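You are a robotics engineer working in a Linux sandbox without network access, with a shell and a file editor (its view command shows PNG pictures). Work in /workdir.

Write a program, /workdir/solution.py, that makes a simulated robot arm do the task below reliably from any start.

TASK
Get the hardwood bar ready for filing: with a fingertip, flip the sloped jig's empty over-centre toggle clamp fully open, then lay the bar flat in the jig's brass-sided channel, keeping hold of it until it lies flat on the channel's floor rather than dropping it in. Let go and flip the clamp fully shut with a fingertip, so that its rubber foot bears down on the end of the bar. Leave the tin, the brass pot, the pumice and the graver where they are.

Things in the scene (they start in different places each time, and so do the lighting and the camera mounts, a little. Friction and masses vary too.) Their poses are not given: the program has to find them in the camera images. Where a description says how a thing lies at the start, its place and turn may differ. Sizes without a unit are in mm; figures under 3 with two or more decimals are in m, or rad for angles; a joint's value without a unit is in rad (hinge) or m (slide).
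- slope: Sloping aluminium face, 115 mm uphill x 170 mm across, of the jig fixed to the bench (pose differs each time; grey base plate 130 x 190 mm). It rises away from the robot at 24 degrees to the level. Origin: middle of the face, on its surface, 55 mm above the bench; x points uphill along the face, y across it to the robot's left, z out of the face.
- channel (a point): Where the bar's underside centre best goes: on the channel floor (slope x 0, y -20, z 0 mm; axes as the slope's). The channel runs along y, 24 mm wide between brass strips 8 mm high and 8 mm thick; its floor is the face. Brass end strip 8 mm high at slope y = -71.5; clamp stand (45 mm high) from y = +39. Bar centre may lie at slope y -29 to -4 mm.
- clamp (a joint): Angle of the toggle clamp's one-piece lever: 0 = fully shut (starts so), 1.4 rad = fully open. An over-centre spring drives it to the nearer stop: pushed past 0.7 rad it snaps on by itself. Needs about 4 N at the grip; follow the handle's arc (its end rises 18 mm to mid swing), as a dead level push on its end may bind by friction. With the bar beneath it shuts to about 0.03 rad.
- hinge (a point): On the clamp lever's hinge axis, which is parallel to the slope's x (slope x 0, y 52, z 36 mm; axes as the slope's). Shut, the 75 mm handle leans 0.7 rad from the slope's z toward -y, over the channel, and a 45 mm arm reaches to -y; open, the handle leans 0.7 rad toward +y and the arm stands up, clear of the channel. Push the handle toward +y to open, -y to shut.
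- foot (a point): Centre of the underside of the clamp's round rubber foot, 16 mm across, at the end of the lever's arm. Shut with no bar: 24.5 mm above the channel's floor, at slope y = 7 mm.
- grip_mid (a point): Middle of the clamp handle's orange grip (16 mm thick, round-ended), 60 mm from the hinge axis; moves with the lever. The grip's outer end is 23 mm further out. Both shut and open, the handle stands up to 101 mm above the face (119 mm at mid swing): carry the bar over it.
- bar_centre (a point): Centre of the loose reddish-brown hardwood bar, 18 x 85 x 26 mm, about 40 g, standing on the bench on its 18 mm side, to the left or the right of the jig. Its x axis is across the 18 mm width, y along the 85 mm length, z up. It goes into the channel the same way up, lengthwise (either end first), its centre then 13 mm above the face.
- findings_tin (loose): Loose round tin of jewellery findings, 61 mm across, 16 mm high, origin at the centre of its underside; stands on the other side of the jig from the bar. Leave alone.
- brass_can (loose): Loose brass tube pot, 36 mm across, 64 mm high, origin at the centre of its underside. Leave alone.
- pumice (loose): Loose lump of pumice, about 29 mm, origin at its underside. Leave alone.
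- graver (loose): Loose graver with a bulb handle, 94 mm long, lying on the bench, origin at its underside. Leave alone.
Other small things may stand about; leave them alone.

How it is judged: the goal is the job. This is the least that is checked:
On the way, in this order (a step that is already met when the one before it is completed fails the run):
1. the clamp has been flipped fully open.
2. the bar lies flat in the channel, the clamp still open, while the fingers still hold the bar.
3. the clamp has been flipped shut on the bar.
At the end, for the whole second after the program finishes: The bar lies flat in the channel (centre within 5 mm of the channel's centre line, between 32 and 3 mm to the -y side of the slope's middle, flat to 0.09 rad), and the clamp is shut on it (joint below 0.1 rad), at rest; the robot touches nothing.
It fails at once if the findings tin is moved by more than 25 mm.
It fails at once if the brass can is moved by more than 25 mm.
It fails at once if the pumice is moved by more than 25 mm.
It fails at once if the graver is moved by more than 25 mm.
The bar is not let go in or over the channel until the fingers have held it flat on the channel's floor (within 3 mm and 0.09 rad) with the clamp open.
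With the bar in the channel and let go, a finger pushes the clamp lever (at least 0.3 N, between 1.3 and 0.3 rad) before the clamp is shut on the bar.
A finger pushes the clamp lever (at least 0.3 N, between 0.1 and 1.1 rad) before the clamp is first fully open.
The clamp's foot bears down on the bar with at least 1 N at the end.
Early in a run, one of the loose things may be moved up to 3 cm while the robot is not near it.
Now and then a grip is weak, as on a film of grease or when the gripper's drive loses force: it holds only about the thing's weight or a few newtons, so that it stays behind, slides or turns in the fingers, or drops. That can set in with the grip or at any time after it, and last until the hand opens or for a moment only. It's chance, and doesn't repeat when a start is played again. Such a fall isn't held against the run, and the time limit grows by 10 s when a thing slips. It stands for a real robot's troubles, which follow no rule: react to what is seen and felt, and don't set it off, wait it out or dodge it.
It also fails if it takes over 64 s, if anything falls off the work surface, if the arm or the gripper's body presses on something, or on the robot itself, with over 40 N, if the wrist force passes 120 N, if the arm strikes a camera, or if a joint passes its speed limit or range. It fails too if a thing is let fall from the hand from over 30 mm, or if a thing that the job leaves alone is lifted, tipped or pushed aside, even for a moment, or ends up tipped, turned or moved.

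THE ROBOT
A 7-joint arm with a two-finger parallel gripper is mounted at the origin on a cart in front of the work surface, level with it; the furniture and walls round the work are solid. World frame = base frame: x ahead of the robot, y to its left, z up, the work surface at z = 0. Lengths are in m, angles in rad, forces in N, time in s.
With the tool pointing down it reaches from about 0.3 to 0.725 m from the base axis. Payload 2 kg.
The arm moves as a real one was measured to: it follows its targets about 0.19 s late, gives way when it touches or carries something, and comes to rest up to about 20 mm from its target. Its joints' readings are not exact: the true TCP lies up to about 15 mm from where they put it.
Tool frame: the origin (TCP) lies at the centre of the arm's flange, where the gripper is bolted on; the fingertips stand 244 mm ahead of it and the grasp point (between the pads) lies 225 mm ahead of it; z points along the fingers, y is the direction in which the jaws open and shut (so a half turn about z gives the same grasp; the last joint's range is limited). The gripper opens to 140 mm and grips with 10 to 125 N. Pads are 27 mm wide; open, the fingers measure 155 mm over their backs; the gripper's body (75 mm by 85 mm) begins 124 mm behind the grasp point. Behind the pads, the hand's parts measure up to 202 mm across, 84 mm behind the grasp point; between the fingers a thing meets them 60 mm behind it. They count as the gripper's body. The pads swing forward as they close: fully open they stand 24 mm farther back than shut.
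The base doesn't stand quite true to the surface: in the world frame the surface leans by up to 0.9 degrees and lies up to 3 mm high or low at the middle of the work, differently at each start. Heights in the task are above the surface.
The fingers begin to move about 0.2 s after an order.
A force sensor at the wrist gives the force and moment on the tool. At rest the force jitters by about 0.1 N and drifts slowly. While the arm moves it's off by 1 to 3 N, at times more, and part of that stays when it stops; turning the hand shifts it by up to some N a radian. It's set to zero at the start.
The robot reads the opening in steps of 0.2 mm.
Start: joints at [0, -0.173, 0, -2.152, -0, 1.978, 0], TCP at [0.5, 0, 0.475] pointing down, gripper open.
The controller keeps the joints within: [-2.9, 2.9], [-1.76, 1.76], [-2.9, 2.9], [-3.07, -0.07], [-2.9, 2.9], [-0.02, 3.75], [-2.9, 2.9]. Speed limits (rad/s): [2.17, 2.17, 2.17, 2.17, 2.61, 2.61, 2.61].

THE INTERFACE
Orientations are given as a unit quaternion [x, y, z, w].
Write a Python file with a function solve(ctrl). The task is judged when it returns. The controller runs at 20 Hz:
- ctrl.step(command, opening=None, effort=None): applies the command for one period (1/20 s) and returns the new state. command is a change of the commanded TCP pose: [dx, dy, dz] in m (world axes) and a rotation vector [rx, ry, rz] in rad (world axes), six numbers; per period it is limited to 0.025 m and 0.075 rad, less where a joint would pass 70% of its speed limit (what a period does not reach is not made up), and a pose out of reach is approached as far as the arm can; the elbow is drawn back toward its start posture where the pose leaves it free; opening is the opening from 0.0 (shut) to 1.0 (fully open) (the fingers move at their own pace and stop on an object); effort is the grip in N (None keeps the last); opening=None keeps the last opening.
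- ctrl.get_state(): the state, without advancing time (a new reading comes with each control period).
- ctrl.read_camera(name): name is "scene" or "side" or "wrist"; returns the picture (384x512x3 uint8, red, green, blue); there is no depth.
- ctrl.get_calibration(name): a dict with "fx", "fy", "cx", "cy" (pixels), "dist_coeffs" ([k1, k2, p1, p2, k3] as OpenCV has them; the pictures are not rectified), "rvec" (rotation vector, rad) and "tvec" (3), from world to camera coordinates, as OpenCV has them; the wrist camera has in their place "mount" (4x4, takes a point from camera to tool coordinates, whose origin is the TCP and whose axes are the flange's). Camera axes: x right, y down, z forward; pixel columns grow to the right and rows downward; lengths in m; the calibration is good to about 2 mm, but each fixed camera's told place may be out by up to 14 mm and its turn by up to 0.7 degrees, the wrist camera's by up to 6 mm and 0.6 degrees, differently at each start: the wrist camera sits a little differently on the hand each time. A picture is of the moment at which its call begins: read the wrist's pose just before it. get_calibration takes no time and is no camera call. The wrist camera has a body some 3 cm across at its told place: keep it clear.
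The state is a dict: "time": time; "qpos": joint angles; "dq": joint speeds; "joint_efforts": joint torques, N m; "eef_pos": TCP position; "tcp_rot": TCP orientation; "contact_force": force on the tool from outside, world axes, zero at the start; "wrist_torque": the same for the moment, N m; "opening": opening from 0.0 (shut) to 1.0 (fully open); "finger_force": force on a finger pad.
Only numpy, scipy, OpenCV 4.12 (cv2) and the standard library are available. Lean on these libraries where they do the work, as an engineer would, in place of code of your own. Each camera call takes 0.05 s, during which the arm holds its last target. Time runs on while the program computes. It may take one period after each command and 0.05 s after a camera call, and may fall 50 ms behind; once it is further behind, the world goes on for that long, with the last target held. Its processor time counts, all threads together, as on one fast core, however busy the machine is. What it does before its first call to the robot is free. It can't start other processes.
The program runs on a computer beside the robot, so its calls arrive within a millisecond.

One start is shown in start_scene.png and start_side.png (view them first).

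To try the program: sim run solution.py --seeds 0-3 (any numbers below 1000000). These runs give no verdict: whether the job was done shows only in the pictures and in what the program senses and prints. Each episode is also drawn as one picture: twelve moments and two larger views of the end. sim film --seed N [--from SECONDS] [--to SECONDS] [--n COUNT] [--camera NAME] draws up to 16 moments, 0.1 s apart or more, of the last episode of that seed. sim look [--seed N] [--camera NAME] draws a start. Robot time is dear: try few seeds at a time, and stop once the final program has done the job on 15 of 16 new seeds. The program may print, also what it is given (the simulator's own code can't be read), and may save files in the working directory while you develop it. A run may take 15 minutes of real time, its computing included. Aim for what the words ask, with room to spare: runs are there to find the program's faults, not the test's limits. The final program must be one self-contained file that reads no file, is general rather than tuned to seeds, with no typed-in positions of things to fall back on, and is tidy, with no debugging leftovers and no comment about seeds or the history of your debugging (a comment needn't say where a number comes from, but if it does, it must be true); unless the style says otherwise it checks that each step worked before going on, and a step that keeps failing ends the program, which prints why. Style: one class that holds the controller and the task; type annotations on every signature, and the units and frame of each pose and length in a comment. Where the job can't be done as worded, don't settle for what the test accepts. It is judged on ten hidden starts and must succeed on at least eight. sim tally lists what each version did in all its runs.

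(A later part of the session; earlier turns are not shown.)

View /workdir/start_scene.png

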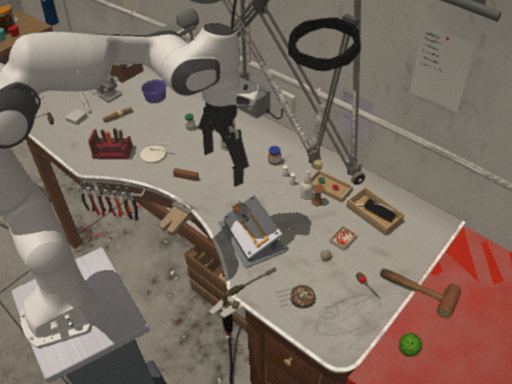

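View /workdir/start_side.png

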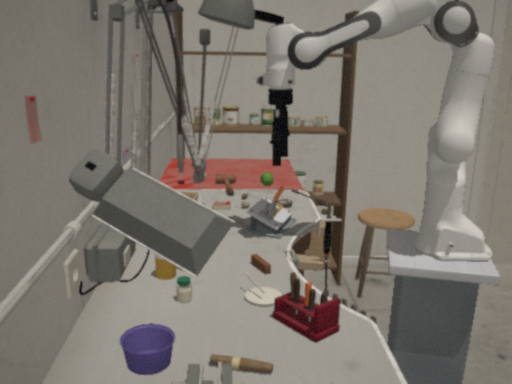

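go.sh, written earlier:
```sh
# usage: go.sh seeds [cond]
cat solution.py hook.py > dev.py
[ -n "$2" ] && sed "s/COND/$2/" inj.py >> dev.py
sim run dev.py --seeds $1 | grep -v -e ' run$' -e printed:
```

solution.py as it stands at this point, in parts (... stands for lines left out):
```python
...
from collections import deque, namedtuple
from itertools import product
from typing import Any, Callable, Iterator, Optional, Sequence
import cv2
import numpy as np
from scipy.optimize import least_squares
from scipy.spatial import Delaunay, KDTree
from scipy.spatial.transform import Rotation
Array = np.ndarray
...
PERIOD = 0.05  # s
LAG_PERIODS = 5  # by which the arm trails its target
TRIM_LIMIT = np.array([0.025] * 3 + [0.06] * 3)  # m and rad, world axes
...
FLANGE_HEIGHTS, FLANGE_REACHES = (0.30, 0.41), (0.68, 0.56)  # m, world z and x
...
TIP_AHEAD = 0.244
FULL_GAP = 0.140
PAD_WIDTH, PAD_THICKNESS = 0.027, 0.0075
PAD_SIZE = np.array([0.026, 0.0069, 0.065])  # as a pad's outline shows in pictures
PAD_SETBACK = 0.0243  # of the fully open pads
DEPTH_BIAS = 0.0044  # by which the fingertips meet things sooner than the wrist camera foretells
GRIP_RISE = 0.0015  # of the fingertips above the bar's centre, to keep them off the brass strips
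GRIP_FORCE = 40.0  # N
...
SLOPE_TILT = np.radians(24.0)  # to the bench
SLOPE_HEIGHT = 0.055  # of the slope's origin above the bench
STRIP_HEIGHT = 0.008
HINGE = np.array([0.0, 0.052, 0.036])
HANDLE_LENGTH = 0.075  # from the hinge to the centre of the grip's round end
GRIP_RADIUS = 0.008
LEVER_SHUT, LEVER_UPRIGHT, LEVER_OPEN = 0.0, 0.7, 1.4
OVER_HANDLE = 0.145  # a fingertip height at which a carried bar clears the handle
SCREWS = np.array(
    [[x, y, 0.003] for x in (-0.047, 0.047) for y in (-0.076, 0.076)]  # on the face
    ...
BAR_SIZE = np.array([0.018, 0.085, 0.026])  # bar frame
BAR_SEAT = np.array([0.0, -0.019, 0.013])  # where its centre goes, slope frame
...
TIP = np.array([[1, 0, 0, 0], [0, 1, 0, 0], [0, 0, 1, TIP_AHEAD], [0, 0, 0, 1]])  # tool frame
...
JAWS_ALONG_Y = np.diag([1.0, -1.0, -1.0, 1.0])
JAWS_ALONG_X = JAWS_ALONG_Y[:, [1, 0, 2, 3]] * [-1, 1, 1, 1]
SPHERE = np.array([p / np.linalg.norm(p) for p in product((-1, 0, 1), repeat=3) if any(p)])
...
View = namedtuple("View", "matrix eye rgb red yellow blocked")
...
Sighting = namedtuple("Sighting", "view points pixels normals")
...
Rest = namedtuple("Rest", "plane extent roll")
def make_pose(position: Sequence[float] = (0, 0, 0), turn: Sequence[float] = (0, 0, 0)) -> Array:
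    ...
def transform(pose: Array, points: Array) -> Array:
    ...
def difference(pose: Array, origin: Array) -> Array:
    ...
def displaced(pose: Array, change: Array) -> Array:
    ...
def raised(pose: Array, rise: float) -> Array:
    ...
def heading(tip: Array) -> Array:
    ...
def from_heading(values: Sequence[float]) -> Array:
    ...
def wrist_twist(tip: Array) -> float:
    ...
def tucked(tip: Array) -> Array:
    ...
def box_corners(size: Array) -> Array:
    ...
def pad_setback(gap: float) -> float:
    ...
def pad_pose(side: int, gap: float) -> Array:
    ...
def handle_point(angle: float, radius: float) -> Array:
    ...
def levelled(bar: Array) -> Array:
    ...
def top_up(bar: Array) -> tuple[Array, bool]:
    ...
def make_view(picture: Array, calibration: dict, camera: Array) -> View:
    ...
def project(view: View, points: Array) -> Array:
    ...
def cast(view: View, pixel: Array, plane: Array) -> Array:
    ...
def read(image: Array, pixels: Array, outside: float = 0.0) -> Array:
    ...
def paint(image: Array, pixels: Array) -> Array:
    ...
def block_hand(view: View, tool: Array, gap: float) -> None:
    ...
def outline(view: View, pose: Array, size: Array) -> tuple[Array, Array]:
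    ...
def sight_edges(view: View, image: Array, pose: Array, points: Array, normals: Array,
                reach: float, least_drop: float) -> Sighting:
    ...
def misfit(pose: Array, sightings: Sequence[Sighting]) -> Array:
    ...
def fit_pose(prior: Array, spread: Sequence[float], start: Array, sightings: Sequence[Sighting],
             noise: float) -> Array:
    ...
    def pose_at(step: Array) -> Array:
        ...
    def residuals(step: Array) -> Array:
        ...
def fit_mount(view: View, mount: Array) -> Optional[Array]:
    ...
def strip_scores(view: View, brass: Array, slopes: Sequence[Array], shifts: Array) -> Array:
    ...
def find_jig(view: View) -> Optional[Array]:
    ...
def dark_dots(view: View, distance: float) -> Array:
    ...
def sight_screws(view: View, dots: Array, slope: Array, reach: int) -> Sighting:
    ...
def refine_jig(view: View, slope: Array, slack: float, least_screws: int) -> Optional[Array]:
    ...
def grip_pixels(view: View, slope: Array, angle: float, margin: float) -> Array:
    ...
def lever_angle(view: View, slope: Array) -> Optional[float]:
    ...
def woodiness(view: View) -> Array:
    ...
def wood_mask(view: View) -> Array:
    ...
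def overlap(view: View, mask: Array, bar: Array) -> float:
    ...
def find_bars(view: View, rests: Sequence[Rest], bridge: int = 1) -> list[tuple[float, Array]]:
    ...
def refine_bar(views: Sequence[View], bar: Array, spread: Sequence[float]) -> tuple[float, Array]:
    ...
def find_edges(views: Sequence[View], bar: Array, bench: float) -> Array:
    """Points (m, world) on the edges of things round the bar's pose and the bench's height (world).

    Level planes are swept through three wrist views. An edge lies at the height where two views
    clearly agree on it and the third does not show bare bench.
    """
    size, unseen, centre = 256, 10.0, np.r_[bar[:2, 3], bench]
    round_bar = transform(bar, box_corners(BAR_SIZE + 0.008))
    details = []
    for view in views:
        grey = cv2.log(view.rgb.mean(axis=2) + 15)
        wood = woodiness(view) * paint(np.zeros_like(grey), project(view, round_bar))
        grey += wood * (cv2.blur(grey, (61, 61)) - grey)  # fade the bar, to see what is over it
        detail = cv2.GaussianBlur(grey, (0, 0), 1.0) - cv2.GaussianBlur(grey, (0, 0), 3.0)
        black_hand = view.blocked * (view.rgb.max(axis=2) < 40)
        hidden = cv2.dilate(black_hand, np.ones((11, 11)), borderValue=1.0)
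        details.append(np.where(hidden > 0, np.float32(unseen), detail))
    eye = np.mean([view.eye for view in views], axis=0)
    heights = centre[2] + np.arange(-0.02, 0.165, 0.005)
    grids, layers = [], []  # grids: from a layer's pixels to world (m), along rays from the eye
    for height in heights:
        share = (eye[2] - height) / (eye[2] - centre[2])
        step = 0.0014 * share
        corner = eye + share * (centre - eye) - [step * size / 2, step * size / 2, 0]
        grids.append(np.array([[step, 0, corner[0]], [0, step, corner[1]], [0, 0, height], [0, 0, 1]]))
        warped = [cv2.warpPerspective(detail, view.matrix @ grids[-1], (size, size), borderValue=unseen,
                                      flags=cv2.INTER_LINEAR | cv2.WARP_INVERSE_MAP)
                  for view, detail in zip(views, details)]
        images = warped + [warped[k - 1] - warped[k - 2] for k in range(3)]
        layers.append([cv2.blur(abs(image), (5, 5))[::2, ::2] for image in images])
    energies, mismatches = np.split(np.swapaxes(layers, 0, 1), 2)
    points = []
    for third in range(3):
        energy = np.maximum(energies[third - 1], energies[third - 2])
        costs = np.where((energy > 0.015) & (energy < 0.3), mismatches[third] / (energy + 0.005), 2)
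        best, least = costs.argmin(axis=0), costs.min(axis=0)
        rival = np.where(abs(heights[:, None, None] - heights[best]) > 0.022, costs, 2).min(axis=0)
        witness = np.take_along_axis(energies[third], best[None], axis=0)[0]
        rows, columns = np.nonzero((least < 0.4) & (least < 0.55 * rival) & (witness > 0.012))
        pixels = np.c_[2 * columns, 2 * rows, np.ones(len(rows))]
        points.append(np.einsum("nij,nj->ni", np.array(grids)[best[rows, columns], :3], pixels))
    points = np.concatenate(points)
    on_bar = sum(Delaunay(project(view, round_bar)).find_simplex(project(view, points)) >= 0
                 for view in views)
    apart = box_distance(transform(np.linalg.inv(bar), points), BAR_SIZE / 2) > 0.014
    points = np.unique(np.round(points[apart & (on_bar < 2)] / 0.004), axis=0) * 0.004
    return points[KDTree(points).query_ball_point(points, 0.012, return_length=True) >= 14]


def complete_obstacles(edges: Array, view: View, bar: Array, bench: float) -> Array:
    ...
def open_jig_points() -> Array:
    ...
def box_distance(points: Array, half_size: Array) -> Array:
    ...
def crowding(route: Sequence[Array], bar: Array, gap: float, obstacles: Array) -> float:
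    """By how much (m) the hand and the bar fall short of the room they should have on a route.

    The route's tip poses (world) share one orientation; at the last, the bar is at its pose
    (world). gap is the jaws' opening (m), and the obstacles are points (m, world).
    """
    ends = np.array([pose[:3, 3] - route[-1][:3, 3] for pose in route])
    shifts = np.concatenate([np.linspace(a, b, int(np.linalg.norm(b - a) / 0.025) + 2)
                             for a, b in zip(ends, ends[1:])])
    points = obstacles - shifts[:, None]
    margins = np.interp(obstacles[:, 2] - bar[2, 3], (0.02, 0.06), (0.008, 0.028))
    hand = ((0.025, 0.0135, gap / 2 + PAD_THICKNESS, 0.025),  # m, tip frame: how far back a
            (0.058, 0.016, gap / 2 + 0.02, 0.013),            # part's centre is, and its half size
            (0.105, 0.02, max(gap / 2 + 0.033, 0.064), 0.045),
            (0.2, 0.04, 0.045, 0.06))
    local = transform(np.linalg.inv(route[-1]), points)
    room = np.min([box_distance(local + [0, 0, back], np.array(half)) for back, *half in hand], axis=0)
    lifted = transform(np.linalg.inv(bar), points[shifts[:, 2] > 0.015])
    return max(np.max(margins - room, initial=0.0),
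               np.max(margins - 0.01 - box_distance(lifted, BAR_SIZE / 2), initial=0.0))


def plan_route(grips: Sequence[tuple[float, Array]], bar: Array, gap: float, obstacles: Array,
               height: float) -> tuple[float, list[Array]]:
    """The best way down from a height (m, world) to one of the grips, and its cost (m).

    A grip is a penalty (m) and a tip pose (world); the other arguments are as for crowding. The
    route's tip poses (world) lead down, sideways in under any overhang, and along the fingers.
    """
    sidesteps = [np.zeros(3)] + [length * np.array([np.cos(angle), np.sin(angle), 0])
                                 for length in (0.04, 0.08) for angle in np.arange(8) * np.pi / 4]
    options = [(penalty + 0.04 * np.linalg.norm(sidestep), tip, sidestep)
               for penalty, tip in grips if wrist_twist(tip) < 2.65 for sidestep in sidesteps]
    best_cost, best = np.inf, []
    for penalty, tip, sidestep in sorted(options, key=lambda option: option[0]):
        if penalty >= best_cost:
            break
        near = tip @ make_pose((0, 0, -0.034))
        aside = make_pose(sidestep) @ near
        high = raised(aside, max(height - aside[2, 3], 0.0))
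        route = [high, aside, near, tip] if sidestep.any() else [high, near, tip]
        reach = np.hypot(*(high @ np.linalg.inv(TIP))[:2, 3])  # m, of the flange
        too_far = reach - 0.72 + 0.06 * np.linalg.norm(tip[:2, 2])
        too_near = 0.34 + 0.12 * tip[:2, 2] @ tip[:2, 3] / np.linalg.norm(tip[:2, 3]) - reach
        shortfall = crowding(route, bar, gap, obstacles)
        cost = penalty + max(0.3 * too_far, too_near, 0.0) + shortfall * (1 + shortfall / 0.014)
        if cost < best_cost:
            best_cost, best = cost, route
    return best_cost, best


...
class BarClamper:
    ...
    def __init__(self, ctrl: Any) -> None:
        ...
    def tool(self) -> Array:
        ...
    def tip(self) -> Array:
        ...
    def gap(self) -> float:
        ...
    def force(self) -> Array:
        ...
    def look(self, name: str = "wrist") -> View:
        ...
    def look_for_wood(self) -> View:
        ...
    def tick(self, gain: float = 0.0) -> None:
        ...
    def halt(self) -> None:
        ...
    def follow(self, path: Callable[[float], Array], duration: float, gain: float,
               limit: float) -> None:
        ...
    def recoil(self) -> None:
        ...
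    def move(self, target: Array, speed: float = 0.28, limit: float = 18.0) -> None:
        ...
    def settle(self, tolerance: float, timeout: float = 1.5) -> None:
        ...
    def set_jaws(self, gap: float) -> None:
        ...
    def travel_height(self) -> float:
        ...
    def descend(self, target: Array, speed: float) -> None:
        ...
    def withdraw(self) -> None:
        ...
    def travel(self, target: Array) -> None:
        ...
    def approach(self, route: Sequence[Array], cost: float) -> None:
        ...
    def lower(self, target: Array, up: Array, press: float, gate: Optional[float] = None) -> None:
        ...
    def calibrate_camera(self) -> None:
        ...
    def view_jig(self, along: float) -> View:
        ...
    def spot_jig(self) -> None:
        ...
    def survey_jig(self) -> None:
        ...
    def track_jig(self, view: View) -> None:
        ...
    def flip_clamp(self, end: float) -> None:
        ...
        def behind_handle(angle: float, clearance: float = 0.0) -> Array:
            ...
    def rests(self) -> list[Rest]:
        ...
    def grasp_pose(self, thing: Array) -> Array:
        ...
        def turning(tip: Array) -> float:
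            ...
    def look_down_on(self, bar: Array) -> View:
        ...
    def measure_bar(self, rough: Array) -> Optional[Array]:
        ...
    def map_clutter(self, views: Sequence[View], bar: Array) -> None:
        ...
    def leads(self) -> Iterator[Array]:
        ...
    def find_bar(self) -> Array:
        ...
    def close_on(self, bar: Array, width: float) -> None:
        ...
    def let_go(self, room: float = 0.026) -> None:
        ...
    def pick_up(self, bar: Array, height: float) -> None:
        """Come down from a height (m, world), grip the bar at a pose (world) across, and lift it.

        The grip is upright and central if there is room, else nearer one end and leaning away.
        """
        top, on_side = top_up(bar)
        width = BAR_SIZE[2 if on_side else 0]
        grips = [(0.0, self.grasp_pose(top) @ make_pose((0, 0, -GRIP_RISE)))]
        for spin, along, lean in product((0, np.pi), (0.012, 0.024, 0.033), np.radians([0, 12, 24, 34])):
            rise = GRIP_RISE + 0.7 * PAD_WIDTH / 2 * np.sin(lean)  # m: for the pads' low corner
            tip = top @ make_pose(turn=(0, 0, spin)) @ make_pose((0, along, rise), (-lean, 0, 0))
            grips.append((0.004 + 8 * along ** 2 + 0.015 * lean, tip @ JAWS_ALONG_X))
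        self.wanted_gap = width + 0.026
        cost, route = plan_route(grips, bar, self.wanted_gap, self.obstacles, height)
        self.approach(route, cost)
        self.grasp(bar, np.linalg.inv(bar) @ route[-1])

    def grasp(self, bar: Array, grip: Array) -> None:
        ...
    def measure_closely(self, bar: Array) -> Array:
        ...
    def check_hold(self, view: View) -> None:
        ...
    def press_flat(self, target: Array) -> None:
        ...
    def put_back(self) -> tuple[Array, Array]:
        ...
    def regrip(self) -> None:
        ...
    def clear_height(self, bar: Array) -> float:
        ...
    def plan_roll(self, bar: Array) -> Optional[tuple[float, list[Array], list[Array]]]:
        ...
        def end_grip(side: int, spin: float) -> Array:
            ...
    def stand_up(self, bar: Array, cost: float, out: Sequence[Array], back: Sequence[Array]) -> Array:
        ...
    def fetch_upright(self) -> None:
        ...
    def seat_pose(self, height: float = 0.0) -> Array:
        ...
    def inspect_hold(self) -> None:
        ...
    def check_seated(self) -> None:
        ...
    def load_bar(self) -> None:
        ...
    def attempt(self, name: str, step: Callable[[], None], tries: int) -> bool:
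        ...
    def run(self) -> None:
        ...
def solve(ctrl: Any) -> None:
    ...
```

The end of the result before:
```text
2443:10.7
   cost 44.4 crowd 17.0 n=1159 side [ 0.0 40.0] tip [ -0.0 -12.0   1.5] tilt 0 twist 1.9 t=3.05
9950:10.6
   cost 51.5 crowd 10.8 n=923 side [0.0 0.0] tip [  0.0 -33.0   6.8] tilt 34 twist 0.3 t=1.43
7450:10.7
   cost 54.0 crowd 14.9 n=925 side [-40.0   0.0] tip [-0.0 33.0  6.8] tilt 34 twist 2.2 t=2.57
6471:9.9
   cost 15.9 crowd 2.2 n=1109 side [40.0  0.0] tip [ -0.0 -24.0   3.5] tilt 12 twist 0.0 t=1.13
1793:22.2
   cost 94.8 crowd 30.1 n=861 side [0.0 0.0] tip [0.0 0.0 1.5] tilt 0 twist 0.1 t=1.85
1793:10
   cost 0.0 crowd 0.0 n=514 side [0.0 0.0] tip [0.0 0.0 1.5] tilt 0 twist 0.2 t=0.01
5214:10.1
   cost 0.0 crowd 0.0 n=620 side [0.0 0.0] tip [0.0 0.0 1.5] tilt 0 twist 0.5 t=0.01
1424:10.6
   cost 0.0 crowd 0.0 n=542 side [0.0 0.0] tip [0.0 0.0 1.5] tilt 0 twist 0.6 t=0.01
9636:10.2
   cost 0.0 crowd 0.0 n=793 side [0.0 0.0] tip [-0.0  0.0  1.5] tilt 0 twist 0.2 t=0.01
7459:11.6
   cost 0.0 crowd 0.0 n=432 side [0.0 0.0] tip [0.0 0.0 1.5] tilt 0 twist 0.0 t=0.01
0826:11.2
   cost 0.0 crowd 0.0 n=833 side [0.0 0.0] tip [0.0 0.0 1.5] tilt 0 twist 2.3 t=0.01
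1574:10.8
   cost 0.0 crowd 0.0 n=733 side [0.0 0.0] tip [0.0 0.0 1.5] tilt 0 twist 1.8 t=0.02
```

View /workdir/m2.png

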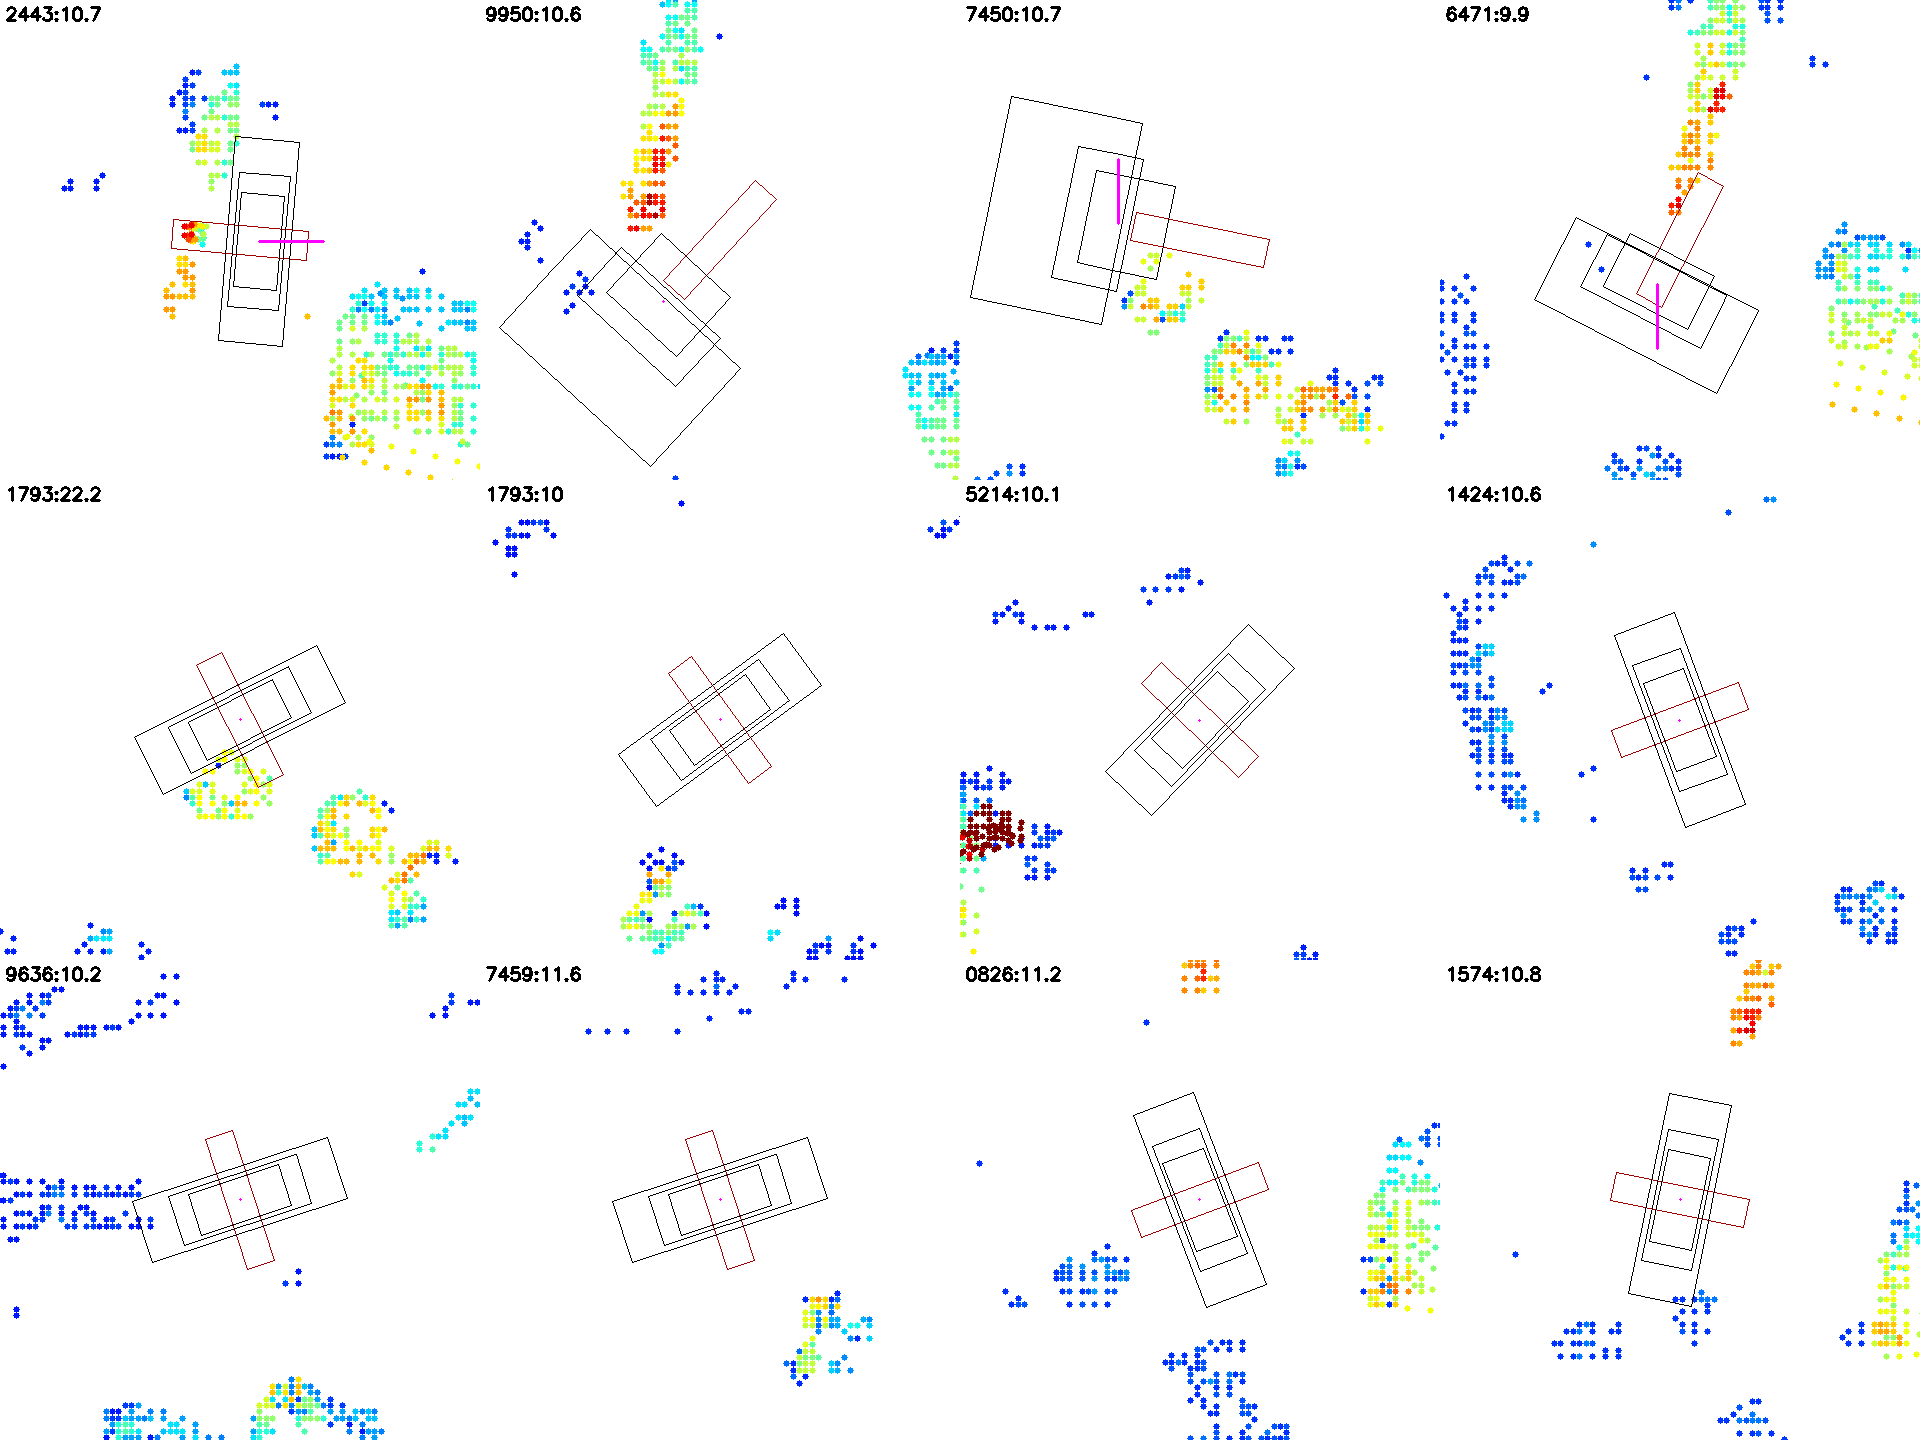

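```bash
cd /workdir && cat > p.py <<'EOF'
s=open('solution.py').read()
def rep(a,b,n=1):
    global s
    assert s.count(a)==n,(a,s.count(a)); s=s.replace(a,b)
rep('''    return points[KDTree(points).query_ball_point(points, 0.012, return_length=True) >= 14]
''','''    for least_neighbours in (14, 7):  # stray matches have few
        neighbours = KDTree(points).query_ball_point(points, 0.012, return_length=True)
        points = points[neighbours >= least_neighbours]
    return points
''')
rep('''    """By how much (m) the hand and the bar fall short of the room they should have on a route.
''','''    """Cost (m) that grows as the hand and the bar fall short of their due room on a route.
''')
rep('''    return max(np.max(margins - room, initial=0.0),
               np.max(margins - 0.01 - box_distance(lifted, BAR_SIZE / 2), initial=0.0))
''','''    shortfalls = (np.max(margins - room, initial=0.0),
                  np.max(margins - 0.01 - box_distance(lifted, BAR_SIZE / 2), initial=0.0))
    return sum(shortfall * (1 + shortfall / 0.014) for shortfall in shortfalls)
''')
rep('''        shortfall = crowding(route, bar, gap, obstacles)
''','')
rep("+ shortfall * (1 + shortfall / 0.014)\n","+ crowding(route, bar, gap, obstacles)\n")
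open('solution.py','w').write(s)
EOF
python3 p.py; python3 off3.py 2443:10.7 9950:10.6 7450:10.7 6471:9.9 1793:22.2 9259:11 7459:34.6 1424:10.6; python3 -c "
from solution import *
print(KDTree(np.empty((0,3))).query(np.zeros((2,3))), KDTree(np.zeros((2,3))).query(np.empty((0,3))), KDTree(np.empty((0,3))).query_ball_point(np.empty((0,3)),.01,return_length=True))"; head -12 d/l_9259.txt
```

View /workdir/m2.png

```text
2443:10.7
   cost 48.1 crowd 38.3 n=1158 side [-28.3  28.3] tip [ -0.0 -12.0   3.5] tilt 12 twist 1.9 t=3.32
9950:10.6
   cost 51.5 crowd 19.1 n=923 side [0.0 0.0] tip [  0.0 -33.0   6.8] tilt 34 twist 0.3 t=1.36
7450:10.7
   cost 54.3 crowd 31.0 n=922 side [-40.0   0.0] tip [-0.0 33.0  6.8] tilt 34 twist 2.2 t=2.83
6471:9.9
   cost 15.9 crowd 2.5 n=1107 side [40.0  0.0] tip [ -0.0 -24.0   3.5] tilt 12 twist 0.0 t=1.07
1793:22.2
   cost 118.4 crowd 116.8 n=859 side [ 0.0 40.0] tip [0.0 0.0 1.5] tilt 0 twist 0.1 t=1.23
9259:11
   cost 22.1 crowd 0.3 n=946 side [28.3 28.3] tip [ -0.0 -33.0   5.3] tilt 24 twist 0.4 t=1.53
7459:34.6
   cost 0.0 crowd 0.0 n=761 side [0.0 0.0] tip [-1.5  0.0 -0.0] tilt 0 twist 0.7 t=0.01
1424:10.6
   cost 0.0 crowd 0.0 n=535 side [0.0 0.0] tip [0.0 0.0 1.5] tilt 0 twist 0.6 t=0.01
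(array([inf, inf]), array([0, 0])) (array([], dtype=float64), array([], dtype=int64)) []
1.2 jig 0.009 [  1.8  -0.1   5.7   8.0  -3.6 -13.9]
1.2 > flip_clamp
6.8 jig 0.003 [-0.3  0.5  0.3  1.8 -0.6 -1.0]
6.8 lever 1.45
6.8 > find_bar
9.8 bar 0.95 [ 502.5 -238.9    8.2] [  0.2  -1.8 -10.9  -9.3 -23.7   2.3]
9.8 > pick_up
9.8 plan cost 23.3 crowd 9.0 n=1069 legs 4 tip in bar [  0.0 -24.0   4.9] tilt 24 twist 0.4
15.2 bar 0.97 [ 497.6 -236.0   10.8] [-2.0  5.3  2.7 -2.9 46.3  2.6]
16.8 > close_on
17.3 gap 15.0 52
17.3 bar 0.98 [ 497.9 -237.1   12.5] [-0.2 -0.1  0.3 -1.9  1.8 -0.5]
```

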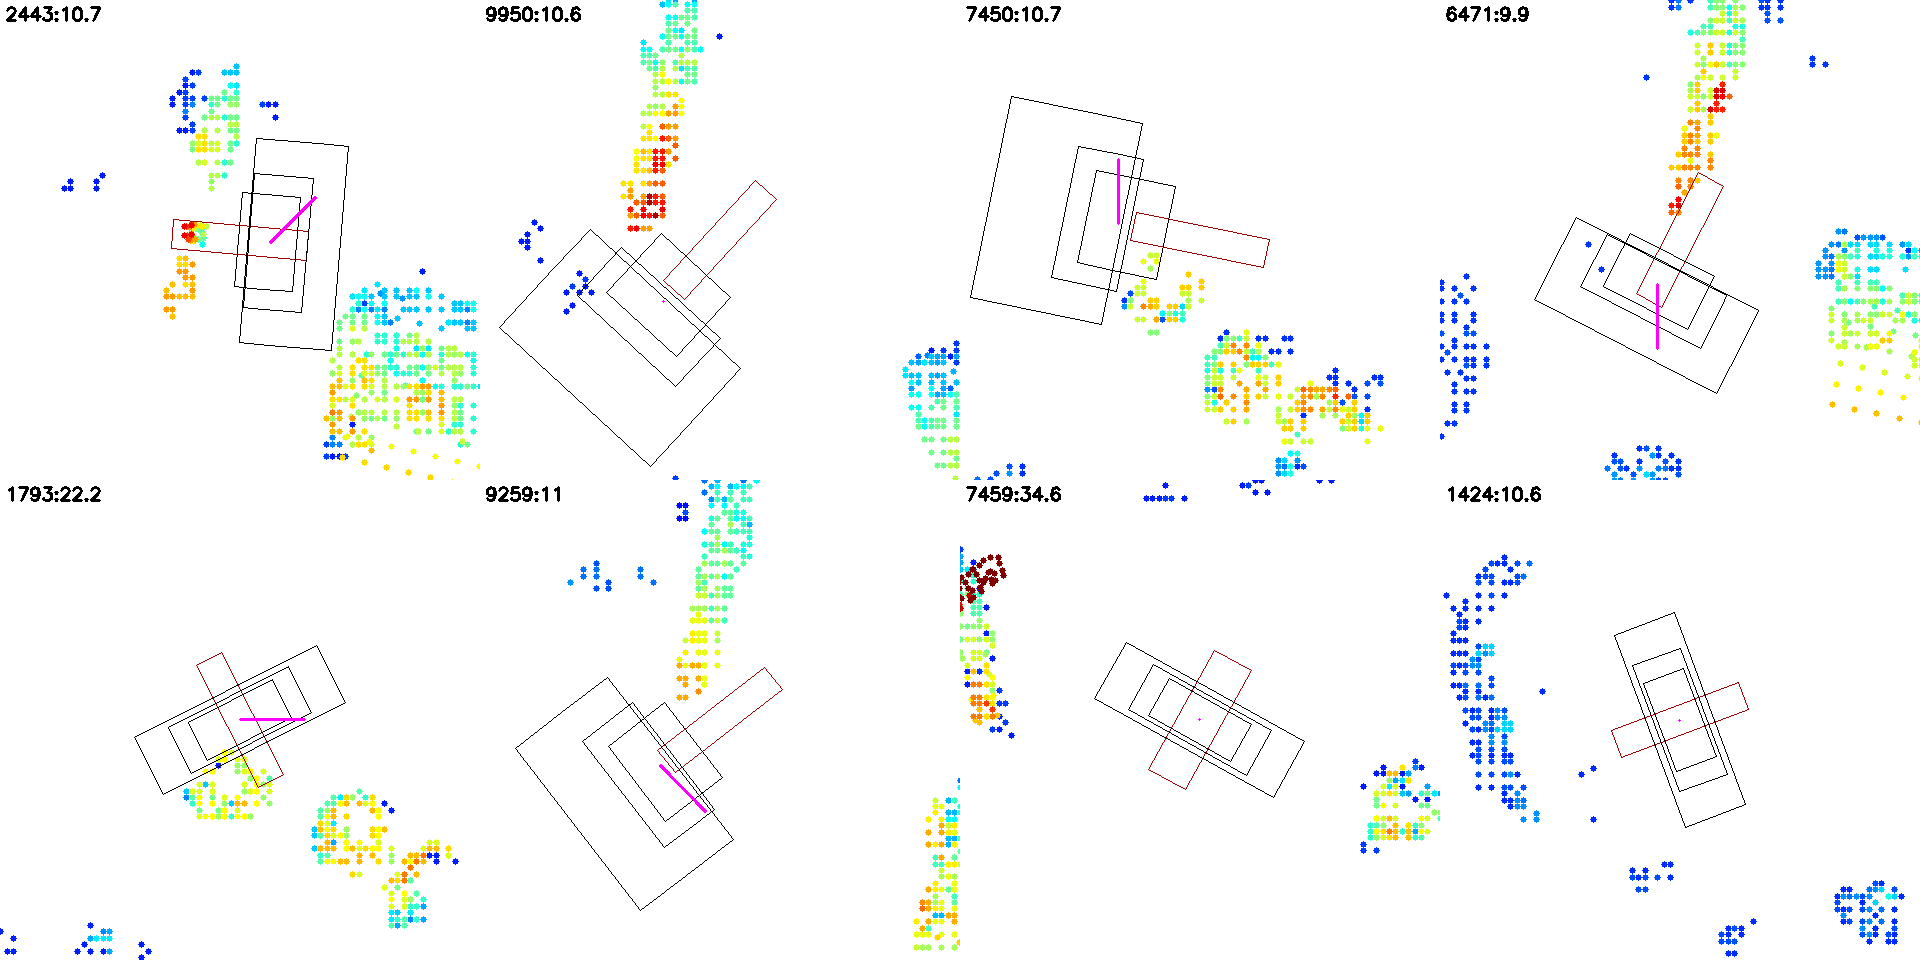

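```bash
cd /workdir && cat > p.py <<'EOF'
s=open('solution.py').read()
def rep(a,b,n=1):
    global s
    assert s.count(a)==n,(a,s.count(a)); s=s.replace(a,b)
rep('''            grips.append((0.004 + 8 * along ** 2 + 0.015 * lean, tip @ JAWS_ALONG_X))
''','''            penalty = 0.004 + 8 * along ** 2 + 0.015 * lean
            grips.append((penalty, tip @ JAWS_ALONG_X))
            if lean < 0.3 and along < 0.03:  # the camera may then be on the outer side too
                grips.append((penalty + 0.006, tip @ make_pose(turn=(0, 0, np.pi)) @ JAWS_ALONG_X))
''')
open('solution.py','w').write(s)
EOF
python3 p.py; python3 off3.py 2443:10.7 9950:10.6 7450:10.7 6471:9.9 1793:22.2 9259:11; sh go.sh 21,139; sim tally | tail -2
sed 's/grips = \[(0.0, self.grasp_pose/grips = [(0.5, self.grasp_pose/; s/grips.append((penalty, tip/grips.append((penalty+.5, tip/; s/penalty + 0.006, tip/penalty - along - .03*lean+.04, tip/' solution.py > dev.py; cat hook.py >> dev.py; sim run dev.py --seeds 18 | grep -v -e ' run$' -e printed:; sim tally | tail -2
```

```text
2443:10.7
   cost 48.1 crowd 38.3 n=1158 side [-28.3  28.3] tip [ -0.0 -12.0   3.5] tilt 12 twist 1.9 t=4.57
9950:10.6
   cost 51.5 crowd 19.1 n=923 side [0.0 0.0] tip [  0.0 -33.0   6.8] tilt 34 twist 0.3 t=1.76
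7450:10.7
   cost 54.3 crowd 31.0 n=922 side [-40.0   0.0] tip [-0.0 33.0  6.8] tilt 34 twist 2.2 t=4.14
6471:9.9
   cost 15.9 crowd 2.5 n=1107 side [40.0  0.0] tip [ -0.0 -24.0   3.5] tilt 12 twist 0.0 t=1.00
1793:22.2
   cost 34.8 crowd 15.4 n=859 side [-28.3  28.3] tip [ 0.0 24.0  3.5] tilt 12 twist 0.1 t=1.61
9259:11
   cost 22.1 crowd 0.3 n=946 side [28.3 28.3] tip [ -0.0 -33.0   5.3] tilt 24 twist 0.4 t=1.98
seed 21: stopped at 64.00 s: out of time (64.0 s, 8.07 s of it while the program computed)
  peaks (forces smoothed over 0.04 s; joint_speed as a share of its limit): {'wrist_N': 10.7, 'joint_speed': 0.53}
    32.4 s, lay the bar in the channel: the bar has shifted in the fingers
    47.4 s, lay the bar in the channel: the fingers got no proper grip on the bar
    saved 7450 ['6.9 lever 1.45', '10.7 plan cost 70.7 crowd 47.5 n=934 legs 4 tip in bar [ 0.0 33.0  6.8] tilt 34 twist 2.2', '29.6 jig 0.003 None', '29.6 jig 0.009 None', '32.4 plan cost 49.8 crowd 48.1 n=934 legs 4 tip in bar [-0.6 32.0  7.7] tilt 34 twist 2.2', '41.8 lowered [-3.7 -2.6  5.9  3.5 -2.1 -0.8]', '56.0 plan cost 238.9 crowd 223.6 n=1627 legs 4 tip in bar [2.9 0.0 2.3] tilt 39 twist 1.9', '56.0 plan cost 241.1 crowd 223.6 n=1627 legs 4 tip in bar [2.9 0.0 2.3] tilt 39 twist 1.2', '56.0 plan cost 23.0 crowd 21.0 n=1627 legs 3 tip in bar [ 2.9  0.0 -2.3] tilt 39 twist 1.9', '56.0 plan cost 34.2 crowd 27.9 n=1627 legs 3 tip in bar [-2.3  0.0 -2.9] tilt 39 twist 1.2', '56.0 plan cost 25.2 crowd 21.0 n=1627 legs 3 tip in bar [ 2.9  0.0 -2.3] tilt 39 twist 1.2', '56.0 plan cost 34.2 crowd 27.9 n=1627 legs 3 tip in bar [-2.3  0.0 -2.9] tilt 39 twist 1.9', '56.0 plan cost 157.4 crowd 155.8 n=1627 legs 4 tip in bar [-1.5  0.0  0.0] tilt 0 twist 0.4']
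seed 139: ran (44.28 s, 3.88 s of it while the program computed)
  peaks (forces smoothed over 0.04 s; joint_speed as a share of its limit): {'wrist_N': 14.43, 'joint_speed': 0.63}
    The bar is clamped in the channel.
    saved 2443 ['6.8 lever 1.45', '10.7 plan cost 43.9 crowd 34.0 n=1168 legs 4 tip in bar [  0.0 -12.0   3.5] tilt 12 twist 1.9', '31.9 lowered [-0.9 -1.8 -2.5  4.1 -2.7 -0.1]', '32.7 lowered [-1.0 -3.0 -2.2 12.0 -8.9 -0.1]', '42.8 lever 0.025']
seed 21 drawn, picture: /workdir/pics/film_40_21.png
seed 139 drawn, picture: /workdir/pics/film_40_139.png
version 17, dev.py: 2 runs, on seeds 21,139; peak wrist force 14 N, highest fall 8 mm, largest shift of a thing to be left alone 29 mm
The program as it stands hasn't run.
seed 18: ran (57.08 s, 0.88 s of it while the program computed)
  peaks (forces smoothed over 0.04 s; joint_speed as a share of its limit): {'wrist_N': 11.8, 'joint_speed': 0.7}
    24.8 s, lay the bar in the channel: the bar has shifted in the fingers
    The bar is clamped in the channel.
    saved 4784 ['7.1 lever 1.45', '11.7 plan cost 48.5 crowd 27.1 n=298 legs 3 tip in bar [-0.0 24.0  3.5] tilt 12 twist 0.4', '24.8 plan cost 27.2 crowd 26.6 n=298 legs 3 tip in bar [ 0.1 24.0  5.2] tilt 12 twist 0.4', '31.9 lowered [ 2.5  0.7 -4.9 -4.7 10.4 -0.4]', '44.7 lowered [ 0.4  2.1  2.2 -4.2  3.3 -0.7]', '45.7 lowered [ 0.2  2.9  8.6 -7.3  2.6  1.0]', '55.7 lever 0.025']
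seed 18 drawn, picture: /workdir/pics/film_41_18.png
version 18, dev.py: 1 runs, on seeds 18; peak wrist force 12 N, highest fall 1 mm, largest shift of a thing to be left alone 0 mm
The program as it stands hasn't run.
```

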